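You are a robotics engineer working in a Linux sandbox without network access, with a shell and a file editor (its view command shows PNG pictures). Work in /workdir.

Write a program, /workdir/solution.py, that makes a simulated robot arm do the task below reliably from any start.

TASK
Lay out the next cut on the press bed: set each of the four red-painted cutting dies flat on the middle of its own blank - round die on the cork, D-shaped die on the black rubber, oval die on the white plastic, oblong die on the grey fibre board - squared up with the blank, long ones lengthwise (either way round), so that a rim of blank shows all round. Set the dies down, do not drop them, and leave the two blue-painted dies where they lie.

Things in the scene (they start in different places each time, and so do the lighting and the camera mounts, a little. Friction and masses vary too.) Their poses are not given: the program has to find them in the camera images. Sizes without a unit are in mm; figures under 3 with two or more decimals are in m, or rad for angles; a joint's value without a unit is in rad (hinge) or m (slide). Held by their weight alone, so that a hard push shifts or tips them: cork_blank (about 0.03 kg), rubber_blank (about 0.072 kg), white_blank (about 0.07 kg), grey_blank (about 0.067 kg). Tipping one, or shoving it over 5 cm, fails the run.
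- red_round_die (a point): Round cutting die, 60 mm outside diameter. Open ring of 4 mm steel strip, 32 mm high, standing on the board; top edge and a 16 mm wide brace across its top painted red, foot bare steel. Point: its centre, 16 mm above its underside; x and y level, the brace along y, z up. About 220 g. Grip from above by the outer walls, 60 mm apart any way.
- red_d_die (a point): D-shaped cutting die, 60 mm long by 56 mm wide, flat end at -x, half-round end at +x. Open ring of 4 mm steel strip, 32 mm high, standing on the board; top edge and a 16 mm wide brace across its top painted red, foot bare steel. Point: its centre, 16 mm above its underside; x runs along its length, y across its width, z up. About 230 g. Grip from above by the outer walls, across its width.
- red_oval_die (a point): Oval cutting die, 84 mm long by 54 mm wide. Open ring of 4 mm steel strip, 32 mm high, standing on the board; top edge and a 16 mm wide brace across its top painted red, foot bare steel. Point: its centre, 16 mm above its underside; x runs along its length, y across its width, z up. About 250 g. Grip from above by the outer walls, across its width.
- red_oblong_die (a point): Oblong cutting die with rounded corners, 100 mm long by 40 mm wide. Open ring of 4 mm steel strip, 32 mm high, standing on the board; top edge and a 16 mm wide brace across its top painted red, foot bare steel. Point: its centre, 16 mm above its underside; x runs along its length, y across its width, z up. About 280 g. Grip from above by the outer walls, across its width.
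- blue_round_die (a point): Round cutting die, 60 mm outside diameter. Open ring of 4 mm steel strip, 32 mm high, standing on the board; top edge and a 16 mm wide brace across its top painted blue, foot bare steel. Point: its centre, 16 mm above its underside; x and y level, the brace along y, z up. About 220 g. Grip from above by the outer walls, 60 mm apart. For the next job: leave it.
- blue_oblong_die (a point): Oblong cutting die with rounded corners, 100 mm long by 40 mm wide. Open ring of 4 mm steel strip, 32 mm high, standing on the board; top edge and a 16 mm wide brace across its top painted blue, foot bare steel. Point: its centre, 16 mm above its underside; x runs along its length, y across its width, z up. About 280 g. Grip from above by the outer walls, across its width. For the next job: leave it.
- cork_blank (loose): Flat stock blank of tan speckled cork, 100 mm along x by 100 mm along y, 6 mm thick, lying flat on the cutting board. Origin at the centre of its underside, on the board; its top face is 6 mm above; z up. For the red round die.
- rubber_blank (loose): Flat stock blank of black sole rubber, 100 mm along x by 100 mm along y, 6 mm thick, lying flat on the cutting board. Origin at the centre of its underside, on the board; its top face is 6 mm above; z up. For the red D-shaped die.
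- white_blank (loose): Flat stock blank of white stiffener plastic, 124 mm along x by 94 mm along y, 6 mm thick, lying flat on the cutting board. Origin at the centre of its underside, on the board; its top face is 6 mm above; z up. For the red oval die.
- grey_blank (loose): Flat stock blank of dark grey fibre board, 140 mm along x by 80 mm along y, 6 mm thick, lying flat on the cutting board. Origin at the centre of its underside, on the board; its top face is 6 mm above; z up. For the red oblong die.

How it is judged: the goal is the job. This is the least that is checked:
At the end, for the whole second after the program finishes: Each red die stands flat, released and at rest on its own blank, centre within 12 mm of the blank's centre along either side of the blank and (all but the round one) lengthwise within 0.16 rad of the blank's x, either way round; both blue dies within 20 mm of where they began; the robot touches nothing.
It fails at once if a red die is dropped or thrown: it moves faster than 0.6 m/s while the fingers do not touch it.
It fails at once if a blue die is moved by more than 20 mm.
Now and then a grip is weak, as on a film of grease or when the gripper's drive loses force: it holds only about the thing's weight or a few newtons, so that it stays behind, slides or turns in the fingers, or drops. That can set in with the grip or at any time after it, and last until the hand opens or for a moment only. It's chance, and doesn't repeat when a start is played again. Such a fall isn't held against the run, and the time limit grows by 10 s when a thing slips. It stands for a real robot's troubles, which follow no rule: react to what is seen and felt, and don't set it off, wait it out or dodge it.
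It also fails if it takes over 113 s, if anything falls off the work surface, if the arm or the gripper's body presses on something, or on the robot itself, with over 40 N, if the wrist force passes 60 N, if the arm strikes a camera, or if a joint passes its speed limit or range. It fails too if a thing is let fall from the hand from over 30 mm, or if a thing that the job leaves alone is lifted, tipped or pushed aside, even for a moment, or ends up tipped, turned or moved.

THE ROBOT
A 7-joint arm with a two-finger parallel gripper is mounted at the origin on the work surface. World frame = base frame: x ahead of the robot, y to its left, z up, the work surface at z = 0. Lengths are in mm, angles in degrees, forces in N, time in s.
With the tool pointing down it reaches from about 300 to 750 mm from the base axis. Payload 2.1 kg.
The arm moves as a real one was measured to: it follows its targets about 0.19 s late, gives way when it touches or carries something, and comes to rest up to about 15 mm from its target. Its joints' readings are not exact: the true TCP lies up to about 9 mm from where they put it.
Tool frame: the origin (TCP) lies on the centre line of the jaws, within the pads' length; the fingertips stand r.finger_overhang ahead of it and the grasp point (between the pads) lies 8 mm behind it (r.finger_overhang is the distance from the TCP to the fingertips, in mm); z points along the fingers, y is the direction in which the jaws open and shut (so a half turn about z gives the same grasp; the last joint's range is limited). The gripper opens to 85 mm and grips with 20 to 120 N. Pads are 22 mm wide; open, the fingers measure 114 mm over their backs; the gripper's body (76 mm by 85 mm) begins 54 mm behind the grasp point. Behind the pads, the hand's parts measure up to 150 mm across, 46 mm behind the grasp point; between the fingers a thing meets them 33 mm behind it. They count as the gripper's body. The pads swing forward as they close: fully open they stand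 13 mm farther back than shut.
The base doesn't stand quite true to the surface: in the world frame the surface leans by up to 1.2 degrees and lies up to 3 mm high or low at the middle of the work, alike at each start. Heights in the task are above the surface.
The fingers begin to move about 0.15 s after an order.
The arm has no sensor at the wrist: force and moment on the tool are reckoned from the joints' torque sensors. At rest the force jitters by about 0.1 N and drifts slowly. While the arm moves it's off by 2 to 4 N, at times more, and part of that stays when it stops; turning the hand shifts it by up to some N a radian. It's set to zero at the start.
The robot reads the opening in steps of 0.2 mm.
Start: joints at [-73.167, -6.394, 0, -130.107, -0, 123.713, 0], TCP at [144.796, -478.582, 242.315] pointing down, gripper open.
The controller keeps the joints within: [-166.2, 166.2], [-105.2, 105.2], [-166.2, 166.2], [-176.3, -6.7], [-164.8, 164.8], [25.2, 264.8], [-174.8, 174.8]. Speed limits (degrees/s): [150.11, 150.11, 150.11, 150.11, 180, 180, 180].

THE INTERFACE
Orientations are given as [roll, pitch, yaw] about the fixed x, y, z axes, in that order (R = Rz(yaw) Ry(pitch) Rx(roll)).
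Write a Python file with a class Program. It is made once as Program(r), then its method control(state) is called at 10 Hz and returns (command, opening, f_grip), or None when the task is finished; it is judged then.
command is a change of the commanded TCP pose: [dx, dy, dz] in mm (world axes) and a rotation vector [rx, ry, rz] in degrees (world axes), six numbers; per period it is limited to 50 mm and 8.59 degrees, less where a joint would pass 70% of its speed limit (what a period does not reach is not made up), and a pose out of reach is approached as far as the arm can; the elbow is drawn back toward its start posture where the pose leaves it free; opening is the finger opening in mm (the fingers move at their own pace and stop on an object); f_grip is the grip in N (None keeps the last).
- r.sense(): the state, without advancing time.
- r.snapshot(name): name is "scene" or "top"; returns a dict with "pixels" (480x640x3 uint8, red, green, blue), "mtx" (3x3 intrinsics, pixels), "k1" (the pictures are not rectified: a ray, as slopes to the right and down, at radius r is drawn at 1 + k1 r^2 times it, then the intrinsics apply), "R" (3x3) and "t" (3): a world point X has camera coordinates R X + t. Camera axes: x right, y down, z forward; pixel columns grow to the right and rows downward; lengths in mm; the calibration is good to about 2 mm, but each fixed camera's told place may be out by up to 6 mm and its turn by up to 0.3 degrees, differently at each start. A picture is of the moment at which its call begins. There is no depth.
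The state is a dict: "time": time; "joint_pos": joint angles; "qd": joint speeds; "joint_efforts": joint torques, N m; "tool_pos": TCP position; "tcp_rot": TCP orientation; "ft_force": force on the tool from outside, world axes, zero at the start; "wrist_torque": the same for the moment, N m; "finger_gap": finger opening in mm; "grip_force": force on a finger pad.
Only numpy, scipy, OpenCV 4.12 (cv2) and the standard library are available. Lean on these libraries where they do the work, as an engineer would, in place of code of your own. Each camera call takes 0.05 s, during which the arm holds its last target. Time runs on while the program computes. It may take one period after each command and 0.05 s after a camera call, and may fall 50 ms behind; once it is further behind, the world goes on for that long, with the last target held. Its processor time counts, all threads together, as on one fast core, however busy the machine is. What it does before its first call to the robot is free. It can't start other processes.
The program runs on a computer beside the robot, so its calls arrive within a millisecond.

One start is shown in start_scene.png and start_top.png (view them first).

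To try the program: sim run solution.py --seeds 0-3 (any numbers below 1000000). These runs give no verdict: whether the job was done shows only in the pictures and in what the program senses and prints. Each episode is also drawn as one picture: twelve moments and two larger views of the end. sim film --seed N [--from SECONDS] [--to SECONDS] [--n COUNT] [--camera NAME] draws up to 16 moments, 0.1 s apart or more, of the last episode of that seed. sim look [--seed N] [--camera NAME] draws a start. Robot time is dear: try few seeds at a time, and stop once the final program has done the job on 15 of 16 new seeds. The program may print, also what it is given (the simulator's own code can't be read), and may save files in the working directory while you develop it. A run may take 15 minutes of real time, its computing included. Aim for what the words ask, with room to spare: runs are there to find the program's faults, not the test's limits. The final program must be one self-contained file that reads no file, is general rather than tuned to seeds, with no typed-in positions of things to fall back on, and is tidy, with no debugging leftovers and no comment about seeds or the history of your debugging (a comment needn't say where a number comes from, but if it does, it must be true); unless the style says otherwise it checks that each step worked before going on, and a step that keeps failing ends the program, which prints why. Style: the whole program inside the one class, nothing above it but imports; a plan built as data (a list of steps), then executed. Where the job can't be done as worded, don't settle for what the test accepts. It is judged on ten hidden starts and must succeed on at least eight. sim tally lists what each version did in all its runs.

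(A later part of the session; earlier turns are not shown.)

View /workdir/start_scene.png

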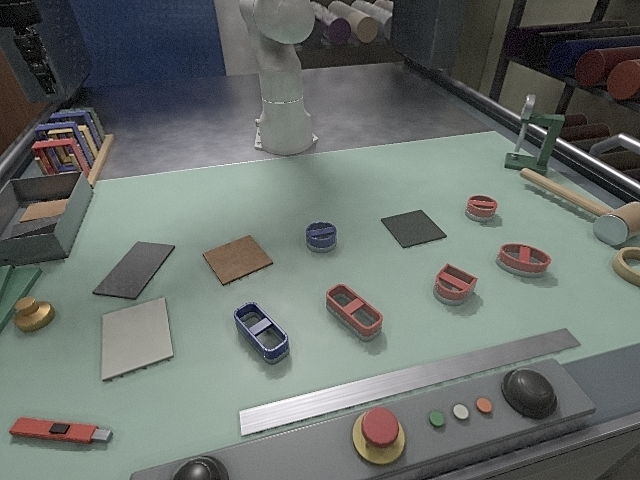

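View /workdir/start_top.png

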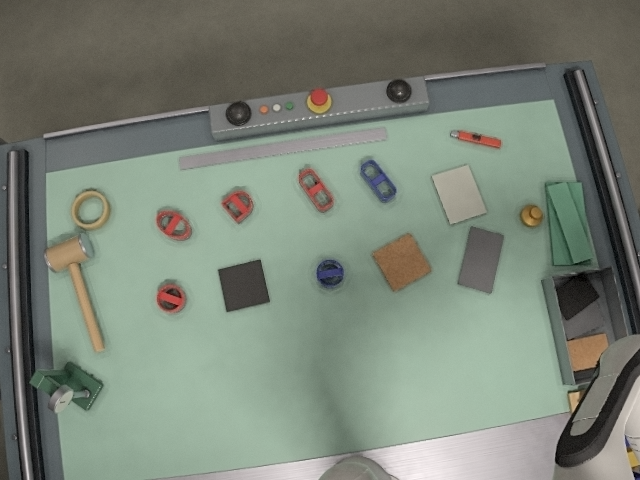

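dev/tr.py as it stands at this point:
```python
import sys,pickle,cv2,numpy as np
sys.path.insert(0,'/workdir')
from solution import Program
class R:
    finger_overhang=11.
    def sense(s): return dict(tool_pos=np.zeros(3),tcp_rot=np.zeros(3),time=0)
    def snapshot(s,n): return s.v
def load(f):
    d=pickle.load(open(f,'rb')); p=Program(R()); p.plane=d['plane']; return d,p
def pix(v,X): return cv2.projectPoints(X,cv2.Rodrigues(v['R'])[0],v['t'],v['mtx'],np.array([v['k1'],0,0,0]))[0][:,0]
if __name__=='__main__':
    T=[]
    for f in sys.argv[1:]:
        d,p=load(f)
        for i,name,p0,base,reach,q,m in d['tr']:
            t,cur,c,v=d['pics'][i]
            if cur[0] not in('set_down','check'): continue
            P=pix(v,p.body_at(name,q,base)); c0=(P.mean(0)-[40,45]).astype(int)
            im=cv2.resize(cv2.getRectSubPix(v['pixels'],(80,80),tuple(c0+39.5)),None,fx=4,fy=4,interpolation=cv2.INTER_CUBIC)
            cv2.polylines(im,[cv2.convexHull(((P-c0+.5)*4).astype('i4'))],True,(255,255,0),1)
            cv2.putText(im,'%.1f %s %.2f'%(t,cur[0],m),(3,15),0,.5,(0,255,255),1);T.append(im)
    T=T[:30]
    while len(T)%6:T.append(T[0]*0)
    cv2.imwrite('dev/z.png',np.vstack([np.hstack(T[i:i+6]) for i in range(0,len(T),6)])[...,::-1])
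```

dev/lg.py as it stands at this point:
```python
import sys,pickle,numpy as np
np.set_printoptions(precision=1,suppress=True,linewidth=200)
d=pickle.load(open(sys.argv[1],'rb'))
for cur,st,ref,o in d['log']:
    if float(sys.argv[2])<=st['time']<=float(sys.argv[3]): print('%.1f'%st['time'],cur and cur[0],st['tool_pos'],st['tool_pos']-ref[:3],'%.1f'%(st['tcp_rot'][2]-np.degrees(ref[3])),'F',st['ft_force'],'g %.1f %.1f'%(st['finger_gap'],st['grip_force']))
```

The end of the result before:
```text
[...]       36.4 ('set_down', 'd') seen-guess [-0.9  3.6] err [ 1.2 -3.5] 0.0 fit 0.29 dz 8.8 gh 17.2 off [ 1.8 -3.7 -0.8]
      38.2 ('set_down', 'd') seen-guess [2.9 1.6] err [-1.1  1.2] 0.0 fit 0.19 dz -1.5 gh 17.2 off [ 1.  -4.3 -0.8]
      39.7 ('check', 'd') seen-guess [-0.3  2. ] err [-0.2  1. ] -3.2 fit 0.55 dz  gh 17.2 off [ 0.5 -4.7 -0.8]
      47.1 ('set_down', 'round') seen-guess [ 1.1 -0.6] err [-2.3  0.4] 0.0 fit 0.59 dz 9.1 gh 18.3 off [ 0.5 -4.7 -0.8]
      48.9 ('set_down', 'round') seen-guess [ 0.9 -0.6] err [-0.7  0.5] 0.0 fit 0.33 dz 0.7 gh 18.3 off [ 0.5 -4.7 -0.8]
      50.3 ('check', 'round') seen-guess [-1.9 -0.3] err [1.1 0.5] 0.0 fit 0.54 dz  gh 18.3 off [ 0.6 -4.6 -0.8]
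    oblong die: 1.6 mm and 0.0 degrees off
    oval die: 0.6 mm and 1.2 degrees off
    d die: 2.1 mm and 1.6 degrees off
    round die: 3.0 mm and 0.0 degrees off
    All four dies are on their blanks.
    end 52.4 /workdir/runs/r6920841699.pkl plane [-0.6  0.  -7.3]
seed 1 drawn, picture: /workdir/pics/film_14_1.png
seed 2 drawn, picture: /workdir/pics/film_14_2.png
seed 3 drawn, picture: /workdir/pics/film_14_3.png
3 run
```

```bash
cd /workdir; cat > dev/dd.py <<'E'
from tr import *
T=[]
for f in sys.argv[1:]:
    d,p=load(f)
    for i,name,p0,base,reach,q,m in d['tr']:
        t,cur,c,v=d['pics'][i]
        if name!='d' or cur[0] not in('check','inspect'): continue
        g=np.arange(60,-60,-.35); X=np.stack([*np.meshgrid(g,g,indexing='ij')],-1).reshape(-1,2)
        b=d['poses']['rubber']; y=p.wrap(b[2],np.pi/2); X=X@np.array([[np.cos(y),np.sin(y)],[-np.sin(y),np.cos(y)]])+b[:2]
        P=pix(v,np.c_[X,38+p.surface(X)]).reshape(len(g),len(g),2).astype('f4')
        im=cv2.remap(v['pixels'],P[...,0],P[...,1],cv2.INTER_CUBIC)
        for k in(-30,-8,8): cv2.line(im,(0,int((60-k)/.35)),(343,int((60-k)/.35)),(255,255,0),1)
        cv2.putText(im,'%.1f %s %.1f'%(t,c,np.degrees(p.wrap(y-q[2],np.pi))),(3,15),0,.5,(0,255,255),1);T.append(im)
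while len(T)%5:T.append(T[0]*0)
cv2.imwrite('dev/z.png',np.vstack([np.hstack(T[i:i+5]) for i in range(0,len(T),5)])[...,::-1])
E
python3 dev/dd.py runs/r7087931678.pkl runs/r6920841699.pkl;  python3 dev/lg.py runs/r6954975207.pkl 2.5 18
```

View /workdir/dev/z.png

```text
2.6 pick [ 521.  -363.5  108.9] [-45.8 -15.   15.6] -8.8 F [1.1 4.4 0.2] g 85.1 0.0
2.7 pick [ 546.4 -356.9  100.4] [-42.  -15.1  14.8] -8.4 F [ 0.5  3.5 -0.3] g 85.1 0.0
2.8 pick [ 569.9 -349.5   91.9] [-35.4 -12.9  12.2] -7.2 F [1.  4.1 0.5] g 85.1 0.0
2.9 pick [ 590.3 -342.    83.9] [-27.1  -9.1   8.4] -5.6 F [ 1.4  4.4 -0.2] g 85.1 0.0
3.0 pick [ 607.1 -335.6   77.2] [-17.5  -5.    4.3] -3.9 F [1.  4.5 0.4] g 85.1 0.0
3.1 pick [ 619.9 -331.4   72.4] [-7.1 -1.5  0.3] -2.1 F [1.2 5.6 0.5] g 85.1 0.0
3.2 pick [ 627.5 -330.7   69.5] [ 0.5 -0.8 -0.4] -0.7 F [ 1.7  5.2 -0.3] g 85.1 0.0
3.3 pick [ 630.3 -332.8   68. ] [ 3.2 -2.9  4.8] -0.0 F [ 1.3  5.3 -0.2] g 85.1 0.0
3.4 pick [ 629.6 -335.5   66.4] [ 2.6 -5.6 12.4] 0.3 F [0.3 5.7 0.7] g 85.1 0.0
3.5 pick [ 627.4 -336.7   62.7] [ 0.4 -6.8 15.4] 0.4 F [0.7 4.9 1.6] g 85.1 0.0
3.6 pick [ 625.2 -336.1   56.9] [-1.8 -6.2 11.8] 0.5 F [1.5 5.5 0.1] g 85.1 0.0
3.7 pick [ 624.1 -333.9   50.7] [-2.9 -4.   5.6] 0.5 F [ 0.5  5.  -0.3] g 85.1 0.0
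3.8 pick [ 625.4 -331.9   46.4] [-1.7 -2.   1.3] 0.4 F [ 0.6  6.1 -1.5] g 85.1 0.0
3.9 pick [ 627.6 -330.7   44.3] [ 0.5 -0.8 -0.8] 0.3 F [ 0.2  5.4 -0.2] g 85.1 0.0
4.0 pick [ 629.1 -330.4   43.8] [ 2.1 -0.5  1.1] 0.1 F [0.2 5.3 0.9] g 85.1 0.0
4.1 pick [ 629.8 -330.8   43.1] [ 2.7 -0.9  2.8] 0.1 F [-0.   5.4  0.2] g 85.1 0.0
4.2 pick [ 629.3 -331.3   41.5] [ 2.3 -1.4  3.6] 0.0 F [0.5 5.5 0.1] g 85.1 0.0
4.3 pick [ 628.4 -331.4   39.4] [ 1.3 -1.5  3.9] -0.0 F [0.7 4.8 0.4] g 85.1 0.0
4.4 pick [ 627.4 -331.    37.3] [ 0.3 -1.1  4.2] -0.0 F [-0.1  5.6 -0.5] g 85.1 0.0
4.5 pick [ 626.6 -330.3   35.3] [-0.4 -0.4  4.6] -0.0 F [ 0.3  4.4 -0. ] g 85.1 0.0
4.6 pick [ 626.1 -329.6   33.7] [-0.9  0.3  5.4] -0.0 F [ 0.7  4.8 -0.3] g 85.1 0.0
4.7 pick [ 625.8 -329.    32.3] [-1.2  0.9  6.4] 0.0 F [0.3 4.5 0.4] g 85.1 0.0
4.8 pick [ 625.7 -328.8   30.5] [-1.3  1.1  7. ] 0.0 F [0.6 5.1 1.1] g 85.1 0.0
4.9 pick [ 625.6 -328.9   27.9] [-1.4  1.   6.8] 0.0 F [1.4 4.6 1.5] g 85.1 0.0
5.0 pick [ 625.3 -329.    24.6] [-1.7  0.9  5.9] -0.0 F [1.  4.2 0.5] g 85.1 0.0
5.1 pick [ 624.9 -329.    21. ] [-2.1  0.9  4.8] -0.0 F [0.6 5.1 0.7] g 85.1 0.0
5.2 pick [ 624.5 -328.9   17.7] [-2.5  1.   3.9] -0.0 F [0.9 5.6 1.8] g 85.1 0.0
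5.3 pick [ 624.4 -328.8   15. ] [-2.7  1.1  3.5] -0.0 F [1. 6. 1.] g 85.1 0.0
5.4 pick [ 624.3 -328.6   12.8] [-2.7  1.3  3.7] -0.0 F [0.8 5.2 1.1] g 85.1 0.0
5.5 pick [ 624.5 -328.5   11. ] [-2.5  1.4  4.3] -0.0 F [0.4 4.7 1.5] g 85.1 0.0
5.6 pick [ 625.  -328.7    9.3] [-2.   1.2  5. ] -0.0 F [0.8 5.1 1.1] g 85.1 0.0
5.7 pick [ 625.7 -329.     7.3] [-1.4  0.9  5.4] -0.0 F [-0.3  5.2  1. ] g 85.1 0.0
5.8 pick [ 626.2 -329.4    4.9] [-0.8  0.5  5.4] -0.0 F [0.5 4.6 1.4] g 85.1 0.0
5.9 pick [ 626.6 -329.7    2.1] [-0.4  0.2  5. ] -0.0 F [0.2 4.3 0.8] g 85.1 0.0
6.0 pick [ 626.9 -329.9   -0.8] [-0.1  0.1  4.5] -0.0 F [-0.3  5.3  0.7] g 85.1 0.0
6.1 pick [ 627.7 -330.2   -1.5] [ 0.7 -0.3  6.2] -0.0 F [0.5 4.9 1.3] g 85.1 0.0
6.2 pick [ 627.9 -330.3   -1.8] [ 0.9 -0.4  8.3] -0.1 F [-1.9  6.8  5.7] g 85.1 2.7
6.3 pick [ 627.9 -330.2   -1.9] [ 0.8 -0.3 10.6] -0.1 F [-2.2  6.6  6.9] g 85.1 3.2
6.4 pick [ 627.9 -330.2   -1.9] [ 0.9 -0.3 -0. ] -0.1 F [-3.1  6.9  8. ] g 85.1 3.7
6.5 pick [ 628.  -330.3   -1.8] [ 1.  -0.4 -2.5] -0.1 F [-4.   7.4  7.2] g 85.1 3.3
6.6 pick [ 628.  -330.3   -1.8] [ 1.  -0.4 -9.9] -0.1 F [-4.   7.8  7.6] g 85.1 3.6
6.7 pick [ 628.1 -330.3   -1.6] [  1.1  -0.4 -17.2] -0.2 F [-3.9  7.8  5.4] g 85.1 2.5
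6.8 pick [ 628.9 -330.7   -0.9] [  1.9  -0.8 -19. ] -0.0 F [-0.1  4.8  0.3] g 85.1 0.0
6.9 pick [ 630.7 -331.8    1. ] [  3.7  -1.9 -17.1] 0.1 F [ 1.   6.  -0.4] g 85.1 0.0
7.0 pick [ 632.3 -332.7    3.8] [  5.3  -2.8 -14.3] 0.2 F [1.5 5.5 0.1] g 85.1 0.0
7.1 pick [ 633.8 -333.5    7.7] [  6.8  -3.6 -10.4] 0.2 F [ 1.4  4.2 -0.8] g 85.1 0.0
7.2 pick [ 634.6 -333.8   12.2] [ 7.6 -3.9 -5.9] 0.2 F [-0.   5.  -0.7] g 85.1 0.0
7.3 pick [ 634.2 -333.4   16.2] [ 7.2 -3.5 -1.9] 0.1 F [ 0.4  4.7 -0.5] g 85.1 0.0
7.4 pick [ 633.2 -332.7   18.7] [ 6.2 -2.8  0.6] 0.1 F [0.4 4.3 0.3] g 85.1 0.0
7.5 pick [ 631.6 -331.9   19.5] [ 4.6 -2.   1.4] 0.1 F [ 0.1  4.7 -0.2] g 85.1 0.0
7.6 pick [ 629.8 -331.1   18.9] [ 2.8 -1.2  0.8] 0.0 F [0.6 4.7 0.4] g 85.1 0.0
7.7 pick [ 628.1 -330.4   17.7] [ 1.  -0.5 -0.4] -0.0 F [ 1.6  4.4 -0. ] g 85.1 0.0
7.8 pick [ 626.8 -329.9   16.8] [-0.2 -0.  -1.2] -0.0 F [2.1 4.7 1.1] g 85.1 0.0
7.9 pick [ 626.3 -329.8   16.7] [-0.8  0.1 -1.4] -0.0 F [1.9 4.6 0.9] g 79.5 0.0
8.0 pick [ 626.3 -329.8   17.3] [-0.8  0.2 -0.8] -0.0 F [2.1 4.1 0.9] g 65.8 0.0
8.1 pick [ 626.5 -330.3   18.5] [-0.6 -0.4  0.4] -0.0 F [1.3 4.5 1.1] g 51.1 0.2
8.2 pick [ 627.  -331.    20.5] [-0.  -1.1  2.5] -0.0 F [ 2.   5.5 -1.3] g 38.9 52.3
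8.3 pick [ 626.3 -330.    20.1] [-0.7 -0.1  2.1] -0.0 F [ 0.4  4.7 -2.6] g 38.9 52.3
8.4 pick [ 626.  -329.5   20. ] [-1.1  0.4 -1.1] -0.0 F [-0.1  3.8  3.2] g 39.1 53.1
8.5 pick [ 626.  -329.5   20. ] [ -1.    0.4 -10. ] -0.0 F [ 0.6  3.9 -0.6] g 38.9 52.6
8.6 pick [ 626.1 -329.4   20.4] [ -0.9   0.5 -24.7] 0.0 F [ 0.3  4.2 -3.1] g 38.9 52.3
8.7 pick [ 626.  -329.1   23.7] [ -1.1   0.9 -36.4] 0.0 F [ 0.4  4.8 -4.9] g 38.9 52.3
8.8 pick [ 626.2 -329.2   33.9] [ -0.8   0.8 -35.2] 0.0 F [ 0.6  5.4 -5.4] g 38.9 52.3
8.9 pick [ 627.  -329.8   50. ] [ -0.    0.2 -22.1] 0.0 F [ 0.6  5.  -2.6] g 38.9 52.3
9.0 pick [ 627.9 -330.4   66.9] [ 0.9 -0.5 -5.2] -0.0 F [-0.1  5.6 -3.7] g 38.9 52.4
9.1 carry [ 628.5 -330.7   79. ] [ 2.2 -3.2  6.9] 0.1 F [ 1.7  5.  -1.8] g 38.9 52.4
9.2 carry [ 628.1 -329.8   82.9] [ 3.9 -9.6 10.8] 0.4 F [ 1.3  3.1 -1.3] g 38.9 52.4
9.3 carry [ 625.1 -325.7   79.3] [  4.5 -17.6   7.2] 1.0 F [ 0.6  4.5 -2.2] g 38.9 52.4
9.4 carry [ 620.5 -317.2   72.1] [  5.  -26.    0.1] 1.9 F [ 0.7  2.9 -2.8] g 38.9 52.3
9.5 carry [ 617.6 -305.2   65.8] [  8.9 -35.7  -6.1] 2.5 F [ 1.4  3.4 -3.6] g 38.9 52.3
9.6 carry [ 616.1 -288.5   62.9] [ 15.1 -43.   -9. ] 2.8 F [ 1.4  3.1 -3.7] g 38.9 52.3
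9.7 carry [ 613.8 -266.5   63.8] [ 20.6 -44.8  -8.1] 2.8 F [ 2.4  3.3 -3.5] g 38.9 52.3
9.8 carry [ 608.7 -240.7   67.5] [ 23.6 -42.8  -4.3] 2.8 F [ 1.4  3.8 -3.7] g 38.9 52.3
9.9 carry [ 600.4 -214.1   72.1] [ 23.5 -39.9   0.4] 2.7 F [ 1.7  3.9 -4.1] g 38.9 52.3
10.0 carry [ 589.3 -189.    75.6] [ 20.7 -38.2   4. ] 2.6 F [ 1.8  3.6 -4. ] g 38.9 52.3
10.1 carry [ 576.7 -166.1   77. ] [ 16.4 -38.8   5.4] 2.5 F [ 1.6  5.1 -2.8] g 38.9 52.3
10.2 carry [ 564.1 -144.8   76.1] [ 12.1 -40.9   4.7] 2.4 F [ 1.2  3.1 -2.8] g 38.9 52.3
10.3 carry [ 552.9 -124.1   74.1] [  9.2 -43.4   2.7] 2.4 F [ 1.3  3.6 -2.3] g 38.9 52.3
10.4 carry [ 543.7 -102.5   71.9] [  8.1 -45.1   0.6] 2.4 F [ 1.8  3.6 -3.6] g 38.9 52.3
10.5 carry [536.4 -79.3  70.5] [  8.6 -45.   -0.7] 2.5 F [ 2.2  3.9 -3.3] g 38.9 52.3
10.6 carry [530.2 -54.8  70.2] [  9.8 -43.7  -0.9] 2.7 F [ 1.5  3.5 -3.4] g 38.9 52.3
10.7 carry [524.1 -30.2  70.7] [ 10.5 -42.3  -0.3] 2.9 F [ 1.9  3.1 -3.1] g 38.9 52.3
10.8 carry [517.8  -6.2  71.6] [ 10.  -41.6   0.6] 3.2 F [ 1.6  3.5 -3.8] g 38.9 52.3
10.9 carry [511.4  16.7  72.3] [  8.3 -42.    1.5] 3.4 F [ 2.1  4.6 -2.5] g 38.9 52.3
11.0 carry [505.3  39.1  72.7] [  5.3 -43.2   2. ] 3.6 F [ 1.4  3.5 -3. ] g 38.9 52.3
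11.1 carry [500.2  61.2  72.8] [  1.5 -44.5   2.2] 3.7 F [ 1.3  3.9 -3. ] g 38.9 52.3
11.2 carry [496.6  83.5  72.9] [ -3.2 -45.6   2.4] 3.8 F [ 2.   3.2 -2. ] g 38.9 52.3
11.3 carry [493.1 105.8  73.3] [-10.1 -46.5   3. ] 3.9 F [ 1.8  3.1 -3.7] g 38.9 52.3
11.4 carry [492.  128.3  75.2] [-16.9 -46.9   5. ] 3.9 F [ 1.7  2.8 -4.2] g 38.9 52.4
11.5 carry [495.9 151.4  77.5] [-21.1 -46.2   7.4] 3.8 F [ 0.6  3.  -2.1] g 38.9 52.3
11.6 carry [503.8 174.7  78.5] [-23.2 -44.7   8.4] 3.7 F [ 0.1  3.3 -2.8] g 38.9 52.3
11.7 carry [513.5 197.3  77.5] [-25.3 -43.1   7.5] 3.5 F [ 0.5  2.1 -3. ] g 38.9 52.3
11.8 carry [524.7 219.5  75.1] [-27.1 -41.4   5.2] 3.3 F [ 1.1  2.9 -3.7] g 38.9 52.3
11.9 carry [537.6 241.5  72.3] [-28.6 -39.5   2.5] 3.1 F [ 1.5  2.5 -3.6] g 38.9 52.3
12.0 carry [551.8 262.6  69.8] [-27.9 -35.9   0.1] 2.7 F [ 1.8  3.2 -2.5] g 38.9 52.3
12.1 carry [566.6 281.9  67.9] [-24.1 -30.1  -1.7] 2.2 F [ 1.4  3.  -2.5] g 38.9 52.3
12.2 carry [580.5 298.5  66.7] [-18.2 -22.9  -3. ] 1.7 F [ 2.5  2.9 -4. ] g 38.9 52.3
12.3 carry [592.3 311.7  65.7] [-11.3 -15.4  -3.9] 1.1 F [ 1.6  2.5 -3.1] g 38.9 52.3
12.4 carry [601.3 321.1  65. ] [-3.9 -7.8 -4.6] 0.6 F [ 1.5  2.6 -3.3] g 38.9 52.3
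12.5 carry [607.3 326.8  64.7] [ 2.  -2.1 -4.9] 0.2 F [ 1.5  3.3 -2.1] g 38.9 52.3
12.6 carry [610.3 329.1  64.8] [ 5.   0.1 -4.8] 0.1 F [ 1.5  2.9 -2.4] g 38.9 52.3
12.7 set_down [611.2 329.3  65.5] [ 6.   0.3 -1.3] -0.0 F [ 0.7  3.7 -2.1] g 38.9 52.3
12.8 set_down [611.6 328.9  65.6] [ 6.3 -0.1  7. ] -0.0 F [ 0.1  3.4 -2.1] g 38.9 52.3
12.9 set_down [611.3 328.5  64.8] [ 6.1 -0.4 14.4] -0.0 F [ 1.   3.6 -1.9] g 38.9 52.3
13.0 set_down [609.4 327.8  61.2] [ 4.2 -1.2 13.6] 0.0 F [ 2.4  3.2 -2.1] g 38.9 52.3
13.1 set_down [606.1 326.7  55.6] [ 0.9 -2.3 10.4] 0.1 F [ 1.9  3.3 -2.8] g 38.9 52.3
13.2 set_down [603.8 326.6  50. ] [-1.4 -2.4  7.2] 0.1 F [ 0.8  2.2 -2.7] g 38.9 52.3
13.3 set_down [603.2 327.3  45.2] [-2.  -1.7  4.8] -0.0 F [ 2.1  3.6 -2.7] g 38.9 52.3
13.4 set_down [603.6 328.1  41.5] [-1.6 -0.9  3.5] -0.1 F [ 2.1  2.5 -2.3] g 38.9 52.3
13.5 set_down [604.2 328.4  39. ] [-1.  -0.5  3.4] -0.2 F [ 2.   3.3 -1.9] g 38.9 52.3
13.6 set_down [604.6 328.5  37.4] [-0.6 -0.5  4.1] -0.3 F [ 2.1  3.  -2.4] g 38.9 52.3
13.7 set_down [605.  328.5  35.9] [-0.2 -0.4  3.3] -0.4 F [ 1.9  2.8 -2.4] g 38.9 52.3
13.8 set_down [605.1 328.7  34.6] [-0.1 -0.3  1.9] -0.4 F [ 1.8  3.5 -3.2] g 38.9 52.3
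13.9 set_down [605.  328.9  33.5] [-0.2 -0.1  0.9] -0.4 F [ 1.8  3.6 -3.6] g 38.9 52.3
14.0 set_down [604.9 329.1  33. ] [-0.3  0.1  0.3] -0.4 F [ 1.5  3.5 -3.7] g 38.9 52.3
14.1 set_down [604.9 329.2  32.7] [-0.3  0.3  2.5] -0.5 F [ 1.7  3.3 -3.3] g 38.9 52.3
14.2 set_down [604.9 329.3  32.4] [-0.3  0.3  4.6] -0.4 F [ 2.1  3.6 -3.1] g 38.9 52.3
14.3 set_down [605.  329.2  31. ] [-0.2  0.2  5.6] -0.3 F [ 1.2  3.1 -2.8] g 38.9 52.3
14.4 set_down [604.9 328.9  28.6] [-0.3 -0.   5.6] -0.2 F [ 0.9  3.2 -2.6] g 38.9 52.3
14.5 set_down [604.7 328.6  25.6] [-0.5 -0.3  5. ] -0.1 F [ 1.4  3.1 -3.2] g 38.9 52.3
14.6 set_down [604.5 328.4  22.3] [-0.7 -0.6  4.1] -0.1 F [ 1.4  3.4 -0.8] g 38.9 52.7
14.7 set_down [605.5 328.9  22.1] [ 0.3 -0.   6.2] -0.0 F [ 1.3  3.  -0.2] g 38.9 52.5
14.8 set_down [605.6 329.   21.9] [0.4 0.  8.5] -0.0 F [1.2 2.8 0.6] g 38.9 52.7
14.9 set_down [605.6 329.1  21.7] [ 0.4  0.1 10.7] -0.0 F [0.5 3.1 2.9] g 39.1 52.9
15.0 set_down [605.8 329.2  21.6] [ 0.6  0.3 -0.2] -0.0 F [0.4 2.2 4.4] g 39.1 53.2
15.2 set_down [606.  329.3  21.7] [ 0.8  0.3 -2. ] -0.0 F [0.5 2.  2.8] g 39.1 53.0
15.3 set_down [606.  329.3  21.7] [ 0.8  0.3 -6.9] -0.0 F [0.4 2.  2.8] g 39.1 53.0
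15.4 set_down [606.1 329.3  21.8] [ 0.9  0.4 -8.7] -0.0 F [0.8 1.9 1.7] g 39.1 52.9
15.5 set_down [606.3 329.4  22. ] [ 1.1  0.4 -8.6] -0.0 F [1.2 1.9 0.2] g 39.1 52.7
15.6 set_down [606.4 329.4  22. ] [ 1.2  0.4 -8.5] -0.0 F [ 1.1  1.8 -0.6] g 38.9 52.6
15.7 set_down [606.5 329.5  22.1] [ 1.3  0.5 -8.4] 0.0 F [ 1.1  1.8 -1.7] g 38.9 52.5
15.8 set_down [606.6 329.6  22.3] [ 1.4  0.7 -8.3] 0.0 F [ 1.1  2.4 -2.8] g 38.9 52.4
15.9 set_down [606.6 330.   22.4] [ 1.4  1.  -8.2] 0.0 F [ 0.4  2.3 -3.4] g 38.9 52.3
16.0 set_down [606.9 330.5  22.9] [ 1.7  1.5 -7.7] 0.0 F [ 0.4  2.5 -3.5] g 38.9 52.3
16.1 set_down [607.  330.6  24. ] [ 1.8  1.6 -6.6] 0.0 F [ 0.2  1.8 -3.2] g 38.9 52.3
16.2 set_down [607.  330.4  25.8] [ 1.7  1.4 -4.7] 0.0 F [ 1.   2.1 -3.7] g 38.9 52.3
16.3 set_down [606.8 330.1  28.1] [ 1.6  1.1 -2.5] 0.0 F [ 0.8  2.9 -3.5] g 38.9 52.3
16.4 set_down [606.7 329.8  30.2] [ 1.5  0.8 -0.4] 0.0 F [ 1.2  2.6 -3.6] g 38.9 52.3
16.5 set_down [606.7 329.7  31.5] [1.5 0.7 1. ] -0.0 F [ 1.4  2.5 -3.5] g 38.9 52.3
16.6 set_down [606.6 329.6  31.9] [1.4 0.7 1.3] -0.0 F [ 1.3  2.7 -3.6] g 38.9 52.3
16.7 set_down [606.4 329.6  31.8] [-0.3  2.5  1.2] 0.0 F [ 0.9  2.8 -3.2] g 38.9 52.3
16.8 set_down [606.6 329.   31.8] [-4.4  7.5  1.2] 0.0 F [ 0.5  2.8 -3.3] g 38.9 52.3
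16.9 set_down [607.9 326.6  31.7] [-4.6  7.1  1.2] 0.1 F [ 1.2  3.1 -3.9] g 38.9 52.3
17.0 set_down [609.9 322.8  31.7] [-2.6  3.3  1.1] 0.0 F [ 1.   2.7 -3.1] g 38.9 52.3
17.1 set_down [611.3 320.1  31.6] [-1.2  0.5  1.1] 0.0 F [ 1.4  3.2 -3.2] g 38.9 52.3
17.2 set_down [611.7 319.2  31.6] [-0.8 -0.3  3.4] 0.0 F [ 1.1  4.3 -2.8] g 38.9 52.3
17.3 set_down [611.7 319.3  31.6] [-0.8 -0.2  5.8] 0.0 F [ 1.2  3.9 -3. ] g 38.9 52.3
17.4 set_down [611.5 319.5  31.6] [-1.   0.   8.2] 0.0 F [ 1.3  3.7 -3. ] g 38.9 52.3
17.5 set_down [611.2 319.5  30.9] [-1.3  0.  10. ] 0.0 F [ 1.6  3.2 -2.9] g 38.9 52.3
17.6 set_down [610.3 319.2  28.8] [-2.2 -0.4 10.2] 0.0 F [ 1.6  3.5 -2.5] g 38.9 52.3
17.7 set_down [608.9 318.3  25. ] [-3.6 -1.2  8.9] 0.0 F [ 1.4  3.9 -3.3] g 38.9 52.3
17.8 set_down [608.  317.7  22.2] [-4.5 -1.8  8.5] 0.0 F [-0.2  2.8  5.9] g 39.1 53.2
17.9 set_down [608.7 317.8  22.5] [-3.8 -1.7  0.3] 0.0 F [1.  3.8 3. ] g 39.1 53.0
```

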